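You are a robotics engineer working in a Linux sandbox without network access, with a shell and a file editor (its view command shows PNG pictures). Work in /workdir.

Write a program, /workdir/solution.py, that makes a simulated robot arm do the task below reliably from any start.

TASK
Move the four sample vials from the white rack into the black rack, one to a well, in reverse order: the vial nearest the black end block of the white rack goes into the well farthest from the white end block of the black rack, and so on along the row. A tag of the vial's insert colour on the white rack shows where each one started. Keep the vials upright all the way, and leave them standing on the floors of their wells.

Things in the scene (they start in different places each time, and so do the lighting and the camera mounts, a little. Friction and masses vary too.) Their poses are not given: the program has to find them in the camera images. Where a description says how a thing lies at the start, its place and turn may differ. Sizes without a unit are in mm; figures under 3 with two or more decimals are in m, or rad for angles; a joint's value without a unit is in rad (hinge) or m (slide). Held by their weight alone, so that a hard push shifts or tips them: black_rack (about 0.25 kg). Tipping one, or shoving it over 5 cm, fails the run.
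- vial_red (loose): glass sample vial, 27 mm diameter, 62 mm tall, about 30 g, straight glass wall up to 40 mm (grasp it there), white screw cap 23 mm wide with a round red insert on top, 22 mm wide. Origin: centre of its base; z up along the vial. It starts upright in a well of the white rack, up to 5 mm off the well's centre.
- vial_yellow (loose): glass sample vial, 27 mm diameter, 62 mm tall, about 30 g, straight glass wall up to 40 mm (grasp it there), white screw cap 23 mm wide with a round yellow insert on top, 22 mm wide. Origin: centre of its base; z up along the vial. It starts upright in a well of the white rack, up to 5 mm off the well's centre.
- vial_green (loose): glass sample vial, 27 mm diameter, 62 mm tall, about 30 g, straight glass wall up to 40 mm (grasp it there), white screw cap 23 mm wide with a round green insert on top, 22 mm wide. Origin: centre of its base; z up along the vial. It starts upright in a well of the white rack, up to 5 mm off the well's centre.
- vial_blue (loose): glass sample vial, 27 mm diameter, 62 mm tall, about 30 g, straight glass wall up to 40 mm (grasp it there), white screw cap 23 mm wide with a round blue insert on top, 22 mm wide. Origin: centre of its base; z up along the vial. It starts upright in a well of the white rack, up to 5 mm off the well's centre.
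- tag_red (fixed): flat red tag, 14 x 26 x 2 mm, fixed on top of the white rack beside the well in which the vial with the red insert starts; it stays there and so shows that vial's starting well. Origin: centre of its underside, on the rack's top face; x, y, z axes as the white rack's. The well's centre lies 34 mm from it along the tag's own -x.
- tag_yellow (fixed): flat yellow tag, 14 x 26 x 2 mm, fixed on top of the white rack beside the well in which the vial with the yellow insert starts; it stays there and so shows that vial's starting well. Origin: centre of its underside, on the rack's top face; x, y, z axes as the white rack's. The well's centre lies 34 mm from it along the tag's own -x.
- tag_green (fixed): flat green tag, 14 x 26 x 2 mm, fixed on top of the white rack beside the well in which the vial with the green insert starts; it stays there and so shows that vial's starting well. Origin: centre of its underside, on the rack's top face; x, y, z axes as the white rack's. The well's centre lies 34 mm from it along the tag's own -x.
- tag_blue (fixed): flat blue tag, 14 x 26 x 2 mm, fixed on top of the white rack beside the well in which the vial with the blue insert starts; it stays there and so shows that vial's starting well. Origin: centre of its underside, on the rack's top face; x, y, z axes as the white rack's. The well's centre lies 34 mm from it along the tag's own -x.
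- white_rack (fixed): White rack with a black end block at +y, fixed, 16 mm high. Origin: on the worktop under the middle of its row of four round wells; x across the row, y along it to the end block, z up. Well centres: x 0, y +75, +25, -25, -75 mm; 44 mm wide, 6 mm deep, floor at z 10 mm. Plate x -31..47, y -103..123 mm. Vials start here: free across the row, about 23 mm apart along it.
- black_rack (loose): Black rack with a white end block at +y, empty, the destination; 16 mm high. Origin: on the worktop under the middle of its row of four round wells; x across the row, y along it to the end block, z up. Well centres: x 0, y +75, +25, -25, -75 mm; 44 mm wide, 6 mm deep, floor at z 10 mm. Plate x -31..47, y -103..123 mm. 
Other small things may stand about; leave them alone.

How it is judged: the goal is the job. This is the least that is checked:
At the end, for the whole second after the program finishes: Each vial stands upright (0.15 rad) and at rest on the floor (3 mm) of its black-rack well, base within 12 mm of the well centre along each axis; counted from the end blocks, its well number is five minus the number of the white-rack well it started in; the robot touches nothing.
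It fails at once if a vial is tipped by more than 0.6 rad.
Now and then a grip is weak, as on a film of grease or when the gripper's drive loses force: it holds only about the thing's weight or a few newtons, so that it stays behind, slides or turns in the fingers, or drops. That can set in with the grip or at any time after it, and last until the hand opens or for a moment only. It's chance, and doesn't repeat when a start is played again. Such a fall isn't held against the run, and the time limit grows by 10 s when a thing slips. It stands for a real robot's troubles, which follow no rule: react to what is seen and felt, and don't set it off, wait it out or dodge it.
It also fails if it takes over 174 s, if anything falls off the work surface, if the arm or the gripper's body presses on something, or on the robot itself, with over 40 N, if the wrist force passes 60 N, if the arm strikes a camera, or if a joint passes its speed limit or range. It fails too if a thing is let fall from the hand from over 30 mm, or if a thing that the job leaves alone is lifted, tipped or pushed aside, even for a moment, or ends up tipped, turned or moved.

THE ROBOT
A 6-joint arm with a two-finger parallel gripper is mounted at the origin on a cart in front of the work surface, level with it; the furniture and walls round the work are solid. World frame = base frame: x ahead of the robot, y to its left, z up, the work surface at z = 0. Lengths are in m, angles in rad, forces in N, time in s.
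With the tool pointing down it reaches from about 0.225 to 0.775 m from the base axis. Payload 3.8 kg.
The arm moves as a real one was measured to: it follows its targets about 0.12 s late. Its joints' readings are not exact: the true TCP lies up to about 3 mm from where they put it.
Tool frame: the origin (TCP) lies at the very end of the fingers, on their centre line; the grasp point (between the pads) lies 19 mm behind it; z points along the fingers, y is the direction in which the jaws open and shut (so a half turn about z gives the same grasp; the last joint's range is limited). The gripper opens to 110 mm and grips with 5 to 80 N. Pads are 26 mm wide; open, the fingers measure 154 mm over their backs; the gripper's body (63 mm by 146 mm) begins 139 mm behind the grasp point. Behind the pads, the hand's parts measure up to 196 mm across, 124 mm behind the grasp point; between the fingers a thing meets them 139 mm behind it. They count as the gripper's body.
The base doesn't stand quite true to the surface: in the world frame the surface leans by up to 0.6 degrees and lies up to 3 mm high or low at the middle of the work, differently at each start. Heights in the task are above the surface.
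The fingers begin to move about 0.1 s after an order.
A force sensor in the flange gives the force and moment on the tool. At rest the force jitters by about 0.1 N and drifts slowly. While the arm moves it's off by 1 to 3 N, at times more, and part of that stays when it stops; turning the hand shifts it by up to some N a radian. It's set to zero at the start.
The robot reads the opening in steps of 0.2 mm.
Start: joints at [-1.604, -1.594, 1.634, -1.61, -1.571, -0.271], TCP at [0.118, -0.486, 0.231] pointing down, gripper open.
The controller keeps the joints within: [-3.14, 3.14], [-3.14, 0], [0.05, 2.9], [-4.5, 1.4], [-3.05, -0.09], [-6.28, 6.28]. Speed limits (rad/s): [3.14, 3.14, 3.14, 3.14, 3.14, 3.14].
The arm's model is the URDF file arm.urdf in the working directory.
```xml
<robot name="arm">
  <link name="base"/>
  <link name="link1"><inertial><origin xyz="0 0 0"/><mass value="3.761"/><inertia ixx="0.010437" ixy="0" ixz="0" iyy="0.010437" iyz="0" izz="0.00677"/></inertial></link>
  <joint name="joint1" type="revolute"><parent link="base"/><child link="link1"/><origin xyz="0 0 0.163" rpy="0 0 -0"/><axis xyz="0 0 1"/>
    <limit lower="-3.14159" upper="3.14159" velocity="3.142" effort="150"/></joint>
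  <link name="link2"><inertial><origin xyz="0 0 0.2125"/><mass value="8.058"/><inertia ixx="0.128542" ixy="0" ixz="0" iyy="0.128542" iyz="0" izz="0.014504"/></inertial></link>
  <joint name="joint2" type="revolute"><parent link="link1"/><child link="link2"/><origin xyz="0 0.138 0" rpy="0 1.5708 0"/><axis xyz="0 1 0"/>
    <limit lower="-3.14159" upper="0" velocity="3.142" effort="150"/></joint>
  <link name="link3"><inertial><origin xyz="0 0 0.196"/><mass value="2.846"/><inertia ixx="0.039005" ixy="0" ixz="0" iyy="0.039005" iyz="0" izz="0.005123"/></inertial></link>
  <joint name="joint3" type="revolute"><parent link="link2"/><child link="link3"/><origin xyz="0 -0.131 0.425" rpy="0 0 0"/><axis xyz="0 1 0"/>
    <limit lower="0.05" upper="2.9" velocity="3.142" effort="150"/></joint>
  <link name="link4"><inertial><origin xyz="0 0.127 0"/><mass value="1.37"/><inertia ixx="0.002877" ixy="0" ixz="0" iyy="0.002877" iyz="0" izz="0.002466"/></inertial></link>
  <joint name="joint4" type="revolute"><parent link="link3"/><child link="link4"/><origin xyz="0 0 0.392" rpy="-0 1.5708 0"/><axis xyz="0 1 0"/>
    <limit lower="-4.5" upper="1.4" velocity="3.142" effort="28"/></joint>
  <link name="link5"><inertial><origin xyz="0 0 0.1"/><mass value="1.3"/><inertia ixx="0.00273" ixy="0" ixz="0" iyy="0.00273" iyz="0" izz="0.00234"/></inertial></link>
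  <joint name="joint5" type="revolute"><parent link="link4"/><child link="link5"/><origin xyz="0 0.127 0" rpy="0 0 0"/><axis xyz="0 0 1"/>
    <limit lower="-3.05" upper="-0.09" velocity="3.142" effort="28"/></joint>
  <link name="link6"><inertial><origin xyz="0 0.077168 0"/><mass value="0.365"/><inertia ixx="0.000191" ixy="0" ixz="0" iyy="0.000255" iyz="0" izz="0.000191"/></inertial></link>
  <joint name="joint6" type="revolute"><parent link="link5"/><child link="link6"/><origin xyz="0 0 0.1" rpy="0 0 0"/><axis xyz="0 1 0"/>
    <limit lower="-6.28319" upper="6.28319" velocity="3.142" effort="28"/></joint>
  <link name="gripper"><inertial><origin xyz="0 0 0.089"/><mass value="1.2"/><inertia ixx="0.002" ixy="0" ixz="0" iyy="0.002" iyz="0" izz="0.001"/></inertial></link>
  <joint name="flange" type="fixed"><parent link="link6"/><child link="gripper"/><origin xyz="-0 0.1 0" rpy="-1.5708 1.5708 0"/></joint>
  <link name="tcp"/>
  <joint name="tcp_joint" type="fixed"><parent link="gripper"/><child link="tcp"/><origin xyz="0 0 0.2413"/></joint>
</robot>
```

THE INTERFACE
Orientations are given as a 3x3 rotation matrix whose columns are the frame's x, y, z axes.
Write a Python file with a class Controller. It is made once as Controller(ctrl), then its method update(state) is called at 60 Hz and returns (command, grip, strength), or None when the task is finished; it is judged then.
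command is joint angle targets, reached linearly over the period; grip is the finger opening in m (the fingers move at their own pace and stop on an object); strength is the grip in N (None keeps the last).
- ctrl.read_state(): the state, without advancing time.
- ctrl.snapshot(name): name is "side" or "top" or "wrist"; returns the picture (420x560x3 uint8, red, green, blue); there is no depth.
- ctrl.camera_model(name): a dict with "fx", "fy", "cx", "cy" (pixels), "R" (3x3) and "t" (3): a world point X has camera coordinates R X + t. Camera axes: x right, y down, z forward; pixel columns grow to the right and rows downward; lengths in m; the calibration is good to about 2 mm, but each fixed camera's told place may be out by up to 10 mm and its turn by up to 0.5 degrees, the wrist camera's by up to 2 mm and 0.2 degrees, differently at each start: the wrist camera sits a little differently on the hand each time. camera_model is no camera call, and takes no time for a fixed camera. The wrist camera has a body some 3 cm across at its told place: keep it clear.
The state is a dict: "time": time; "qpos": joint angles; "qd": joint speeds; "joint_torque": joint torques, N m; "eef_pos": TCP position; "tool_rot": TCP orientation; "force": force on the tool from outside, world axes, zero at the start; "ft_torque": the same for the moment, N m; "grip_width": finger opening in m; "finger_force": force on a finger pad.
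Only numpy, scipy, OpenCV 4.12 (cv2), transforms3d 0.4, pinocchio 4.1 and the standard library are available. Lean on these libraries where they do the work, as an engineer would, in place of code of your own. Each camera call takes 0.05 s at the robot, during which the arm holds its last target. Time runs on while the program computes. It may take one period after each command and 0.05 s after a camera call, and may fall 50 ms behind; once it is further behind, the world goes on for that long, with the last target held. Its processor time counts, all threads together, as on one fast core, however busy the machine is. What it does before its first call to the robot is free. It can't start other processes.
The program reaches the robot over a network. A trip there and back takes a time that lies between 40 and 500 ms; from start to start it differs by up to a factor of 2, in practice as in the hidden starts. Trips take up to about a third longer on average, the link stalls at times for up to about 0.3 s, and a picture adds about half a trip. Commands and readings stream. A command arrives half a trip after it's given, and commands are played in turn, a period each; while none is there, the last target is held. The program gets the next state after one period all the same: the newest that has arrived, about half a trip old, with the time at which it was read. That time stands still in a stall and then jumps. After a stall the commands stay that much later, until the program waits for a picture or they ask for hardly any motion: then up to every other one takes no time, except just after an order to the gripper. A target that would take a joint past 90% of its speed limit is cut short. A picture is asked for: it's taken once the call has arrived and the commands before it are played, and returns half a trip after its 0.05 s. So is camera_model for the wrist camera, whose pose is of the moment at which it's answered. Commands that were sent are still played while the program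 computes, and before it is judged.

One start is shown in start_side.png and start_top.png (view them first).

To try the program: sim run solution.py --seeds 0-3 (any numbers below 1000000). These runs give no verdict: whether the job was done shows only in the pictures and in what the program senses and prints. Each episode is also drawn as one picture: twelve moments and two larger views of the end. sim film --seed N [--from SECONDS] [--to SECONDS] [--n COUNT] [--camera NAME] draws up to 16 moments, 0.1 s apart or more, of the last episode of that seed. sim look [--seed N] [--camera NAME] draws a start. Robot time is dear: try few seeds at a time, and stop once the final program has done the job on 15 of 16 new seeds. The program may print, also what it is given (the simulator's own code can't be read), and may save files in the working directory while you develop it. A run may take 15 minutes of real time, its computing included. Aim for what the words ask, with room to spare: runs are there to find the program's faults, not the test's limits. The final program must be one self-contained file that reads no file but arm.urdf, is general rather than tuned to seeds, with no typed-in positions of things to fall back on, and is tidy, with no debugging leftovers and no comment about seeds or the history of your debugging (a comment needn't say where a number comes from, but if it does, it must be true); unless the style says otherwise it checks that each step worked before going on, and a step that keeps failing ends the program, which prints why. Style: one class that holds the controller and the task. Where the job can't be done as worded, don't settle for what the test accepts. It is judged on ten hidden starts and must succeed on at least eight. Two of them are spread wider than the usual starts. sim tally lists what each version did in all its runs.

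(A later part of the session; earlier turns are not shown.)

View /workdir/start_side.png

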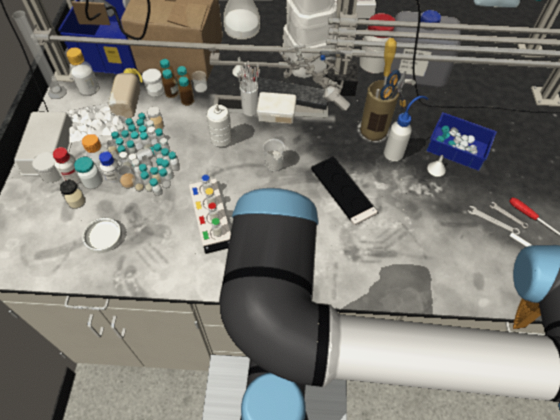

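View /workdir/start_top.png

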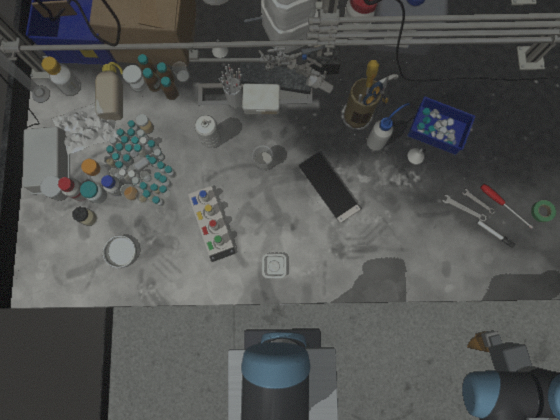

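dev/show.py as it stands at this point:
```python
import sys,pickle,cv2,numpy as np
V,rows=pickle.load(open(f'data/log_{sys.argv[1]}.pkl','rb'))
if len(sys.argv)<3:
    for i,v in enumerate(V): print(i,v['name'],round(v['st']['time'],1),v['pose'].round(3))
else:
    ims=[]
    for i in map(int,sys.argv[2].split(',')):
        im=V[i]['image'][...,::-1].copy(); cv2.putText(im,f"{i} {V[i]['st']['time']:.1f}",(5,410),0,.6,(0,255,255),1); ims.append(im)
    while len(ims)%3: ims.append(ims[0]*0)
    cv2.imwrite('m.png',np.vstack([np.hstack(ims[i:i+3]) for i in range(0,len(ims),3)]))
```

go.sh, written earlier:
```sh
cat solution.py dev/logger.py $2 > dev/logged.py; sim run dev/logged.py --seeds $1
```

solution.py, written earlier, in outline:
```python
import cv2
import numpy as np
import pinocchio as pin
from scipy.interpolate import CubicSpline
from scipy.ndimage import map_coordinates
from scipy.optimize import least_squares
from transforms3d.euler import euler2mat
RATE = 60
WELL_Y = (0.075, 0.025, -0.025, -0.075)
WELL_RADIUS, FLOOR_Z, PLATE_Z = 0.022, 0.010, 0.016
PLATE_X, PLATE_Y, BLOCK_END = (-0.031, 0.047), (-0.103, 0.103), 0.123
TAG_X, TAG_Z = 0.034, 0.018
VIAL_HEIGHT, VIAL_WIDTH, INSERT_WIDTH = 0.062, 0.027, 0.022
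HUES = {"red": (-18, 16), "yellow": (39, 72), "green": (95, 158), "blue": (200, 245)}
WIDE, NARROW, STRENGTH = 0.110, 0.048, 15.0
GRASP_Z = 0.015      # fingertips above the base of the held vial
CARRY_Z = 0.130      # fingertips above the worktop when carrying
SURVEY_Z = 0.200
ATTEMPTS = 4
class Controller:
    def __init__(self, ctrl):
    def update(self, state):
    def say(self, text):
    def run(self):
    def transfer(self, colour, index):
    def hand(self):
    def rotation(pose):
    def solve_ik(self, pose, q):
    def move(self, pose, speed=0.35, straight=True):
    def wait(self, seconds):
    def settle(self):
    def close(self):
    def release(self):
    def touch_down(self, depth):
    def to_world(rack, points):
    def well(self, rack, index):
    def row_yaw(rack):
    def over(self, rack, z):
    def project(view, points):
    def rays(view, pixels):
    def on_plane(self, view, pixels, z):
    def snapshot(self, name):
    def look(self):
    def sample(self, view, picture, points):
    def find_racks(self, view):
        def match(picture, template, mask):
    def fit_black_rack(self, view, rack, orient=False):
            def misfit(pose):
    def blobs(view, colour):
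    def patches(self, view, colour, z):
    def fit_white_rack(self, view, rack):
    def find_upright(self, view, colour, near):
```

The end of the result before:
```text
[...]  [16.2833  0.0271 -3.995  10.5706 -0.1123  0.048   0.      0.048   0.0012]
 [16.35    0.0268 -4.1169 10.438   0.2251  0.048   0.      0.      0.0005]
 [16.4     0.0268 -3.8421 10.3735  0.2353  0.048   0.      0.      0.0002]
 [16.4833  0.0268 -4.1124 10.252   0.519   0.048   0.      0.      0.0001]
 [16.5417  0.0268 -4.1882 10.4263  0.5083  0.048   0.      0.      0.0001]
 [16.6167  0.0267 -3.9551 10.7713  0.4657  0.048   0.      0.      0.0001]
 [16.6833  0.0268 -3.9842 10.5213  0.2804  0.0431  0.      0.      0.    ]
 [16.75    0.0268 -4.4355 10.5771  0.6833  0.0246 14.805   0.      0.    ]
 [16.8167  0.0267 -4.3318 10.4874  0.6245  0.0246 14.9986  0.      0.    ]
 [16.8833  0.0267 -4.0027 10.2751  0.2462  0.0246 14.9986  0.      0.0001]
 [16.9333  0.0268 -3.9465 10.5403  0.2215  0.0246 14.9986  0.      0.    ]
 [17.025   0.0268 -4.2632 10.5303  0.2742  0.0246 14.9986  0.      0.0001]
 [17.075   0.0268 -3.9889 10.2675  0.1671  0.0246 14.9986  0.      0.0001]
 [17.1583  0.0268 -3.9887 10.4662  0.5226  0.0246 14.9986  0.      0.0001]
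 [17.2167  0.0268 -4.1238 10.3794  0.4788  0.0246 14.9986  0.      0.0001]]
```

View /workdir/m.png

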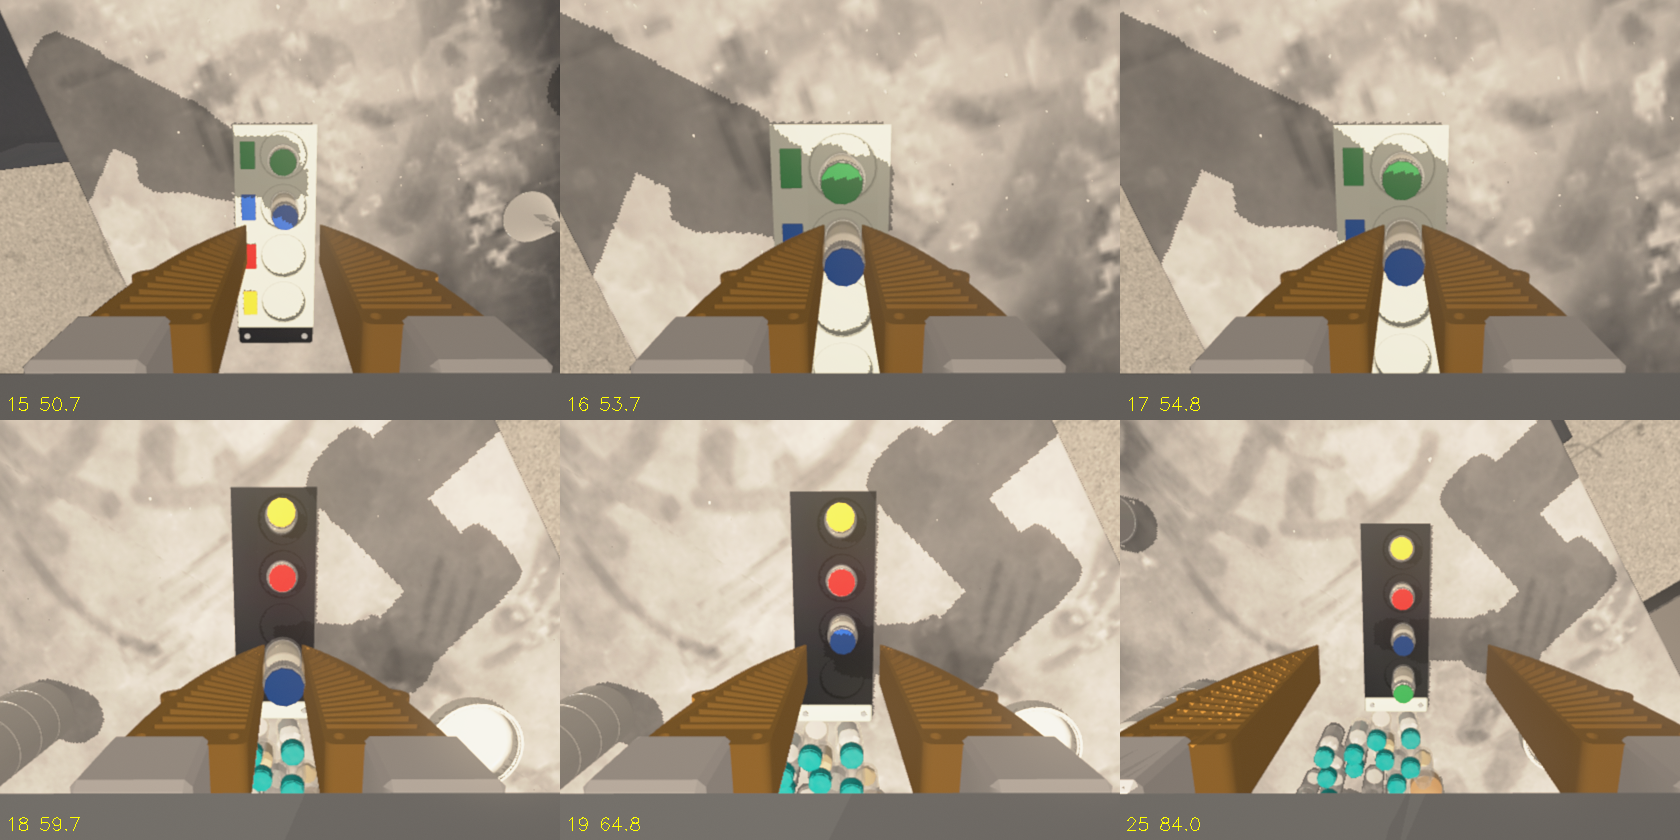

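```bash
cd /workdir; cat > dev/drop0.py <<'E'

class Controller(Controller):
    def transfer(s,colour,index):
        base=s.well(s.white,index); yaw=s.row_yaw(s.white)
        yield from s.move([*base[:2],CARRY_Z,yaw,0])
        base=s.find_upright((yield from s.look()),colour,base)
        yield from s.move([*base[:2],base[2]+GRASP_Z,yaw,0],speed=.15)
        yield from s.close()
        yield from s.move([*base[:2],CARRY_Z,yaw,0])
        well=s.well(s.black,3-index)
        for i,_ in enumerate(s.move([*well[:2],CARRY_Z,s.row_yaw(s.black),0])):
            if i==60: s.grip=.04
            if i==75: at=s.state['eef_pos'].copy()
            yield
        s.grip=WIDE
        yield from s.move([.25,-.42,.25,-1,0],straight=False)
        yield from s.wait(.3); s.snapshot('top'); s.snapshot('side')
        for dx,dy in ((0,0),(.12,0),(-.08,0),(0,.15),(0,-.15)):
            yield from s.move([at[0]+dx,at[1]+dy,.2,0,0],straight=False); yield from s.look()
        raise RuntimeError('done')
E
sh dev/go.sh 3 dev/drop0.py | tail -12
```

```text
    [   0.1 s] score 0.78 [ 0.524 -0.292  0.     0.559]
    [   0.1 s] score 0.91 [0.552 0.228 0.    4.189]
    [   6.3 s] black fit [ 5.5870e-01  2.3900e-01 -1.5000e-03  4.1627e+00] [1. 1. 1. 1.]
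    [   6.3 s] cues [[0.192, 0.201], [0.116, 0.08]]
    [   7.6 s] black fit [ 5.5860e-01  2.3870e-01 -7.0000e-04  4.1639e+00] [1. 1. 1. 1.]
    [  11.8 s] white fit [ 0.5278 -0.2853  0.0007  0.534 ] 0.36
    [  13.1 s] white fit [ 0.5279 -0.285  -0.0012  0.533 ] 0.25
    [  13.1 s] white [ 0.5279 -0.285  -0.0012  0.533 ] black [ 5.5860e-01  2.3870e-01 -7.0000e-04  4.1639e+00] ('red', 'blue', 'yellow', 'green')
    [  35.2 s] giving up: done
    LOG data/log_3fc086b6.pkl
seed 3 drawn, picture: /workdir/pics/film_6_3.png
1 run
```

```bash
cd /workdir; python3 dev/show.py 3fc086b6 0,6,7,8,9,10,11,12
```

View /workdir/m.png

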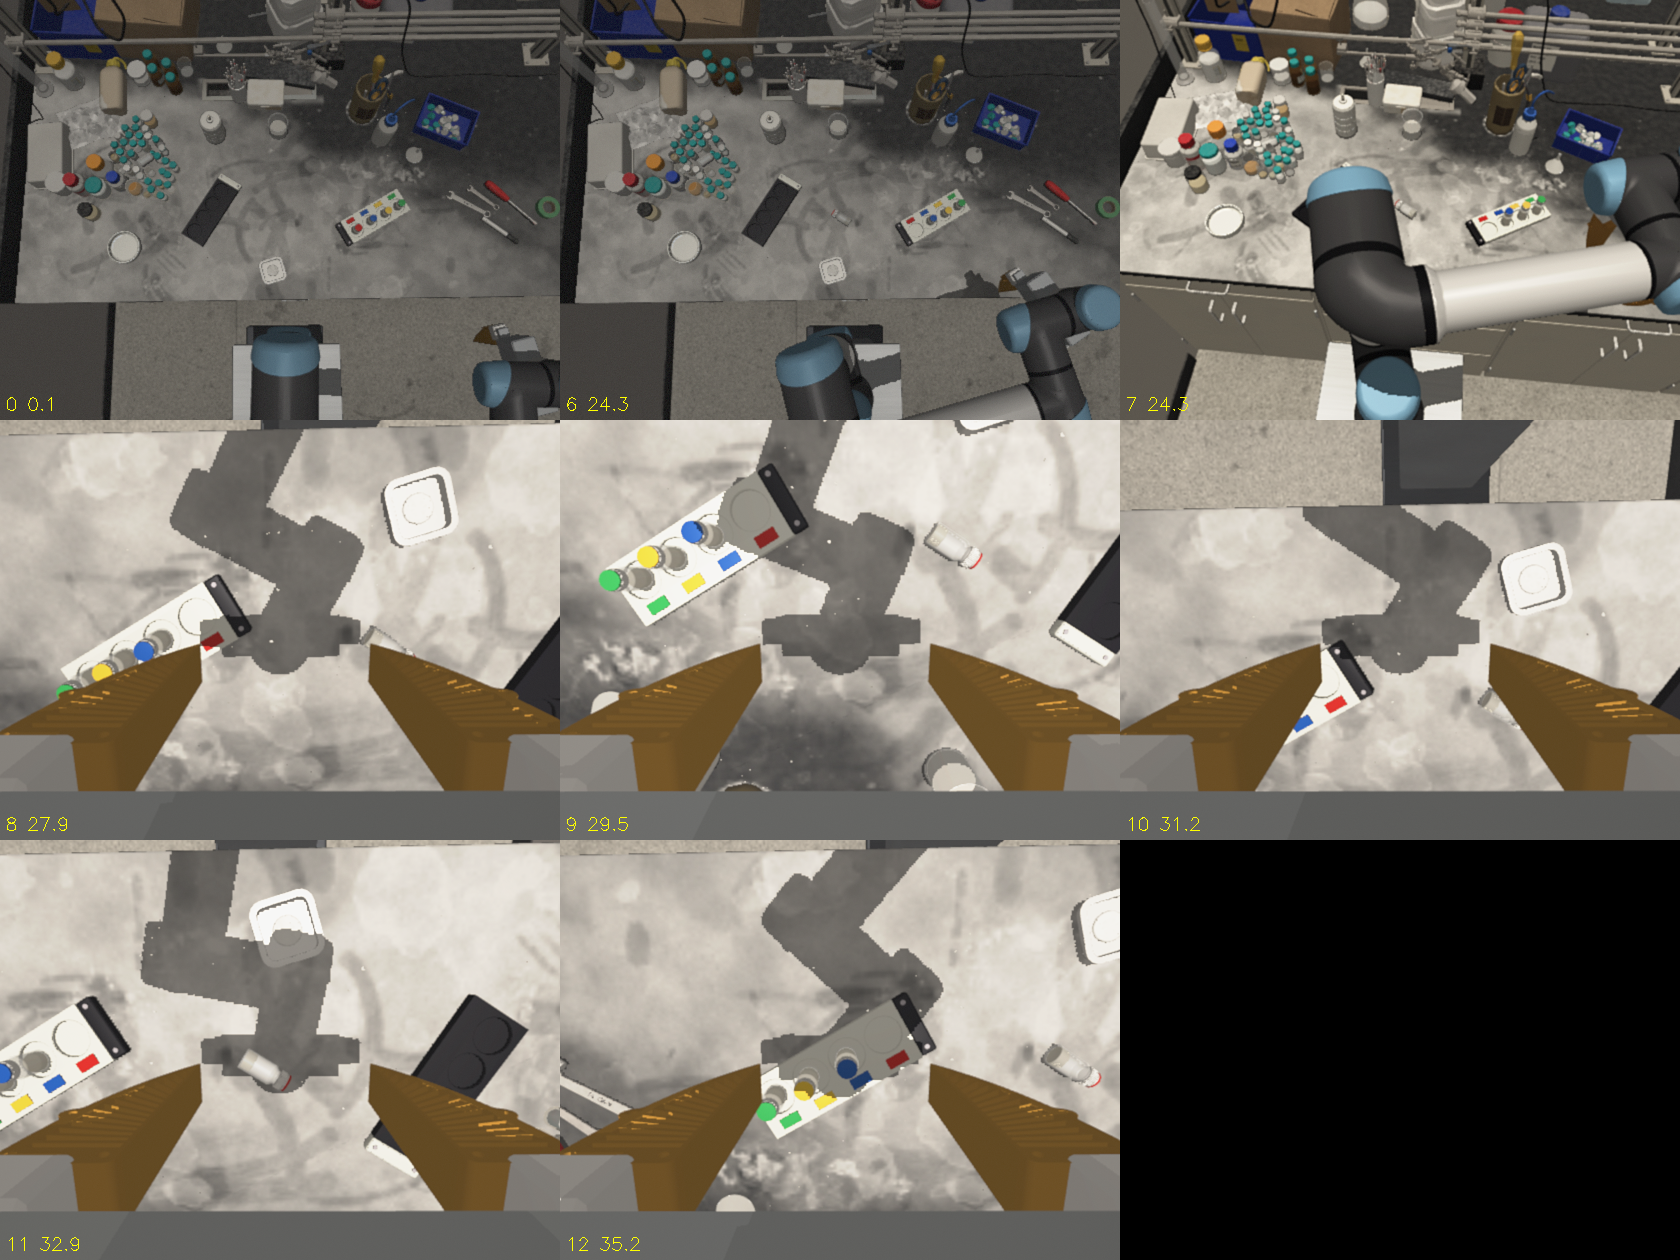

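```bash
cd /workdir; python3 -c "
import pickle,cv2,numpy as np
V,_=pickle.load(open('data/log_3fc086b6.pkl','rb'))
a=V[9]['image'][95:165,355:435]; b=V[11]['image'][195:265,225:305]
d=np.abs(cv2.GaussianBlur(V[6]['image'].astype(np.float32)-V[0]['image'],(0,0),1)).max(2)
print(np.percentile(d,[50,90,95]), d[205:230,265:295].max())
top=np.hstack([cv2.resize(x[...,::-1],None,fx=7,fy=7,interpolation=cv2.INTER_NEAREST) for x in (a,b)])
cv2.imwrite('m.png',np.vstack([top,cv2.cvtColor(cv2.resize(np.clip(d*6,0,255).astype(np.uint8),None,fx=2,fy=2),cv2.COLOR_GRAY2BGR)]))
"
cat > dev/capture.py <<'E'
import sys,pickle,numpy as np; sys.path.insert(0,'.')
from solution import *
c=Controller.__new__(Controller); c.say=lambda t:None
S=[]
for f in ['p1_509300','p1_464273']:
    l=pickle.load(open(f'data/{f}.pkl','rb'))[7]; S.append((dict(l['cam'],image=l['im']),np.r_[l['tag'][1:3],0,l['tag'][3]]))
for f in ['3fc086b6','68ed41bf','121f721b']:
    V,_=pickle.load(open(f'data/log_{f}.pkl','rb')); S.append((V[1],c.find_racks(V[0])[1]))
rng=np.random.default_rng(0)
for v,r in S:
    t=c.fit_black_rack(v,r); out=[]
    for d in (.015,.02,.025,.03):
        ok=0
        for k in range(20):
            a=rng.uniform(0,6.28); e=c.fit_black_rack(v,t+[d*np.cos(a),d*np.sin(a),-t[2],rng.uniform(-.09,.09)])-t
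            ok+=np.abs(e[:3]).max()<.002
        out.append(int(ok))
    print(out)
E
python3 dev/capture.py
```

View /workdir/m.png

```text
[ 1.51778799 14.17234221 43.98420639] 42.268047
[20, 20, 18, 3]
[20, 20, 18, 7]
[20, 20, 17, 6]
[20, 20, 18, 5]
[20, 20, 17, 8]
```

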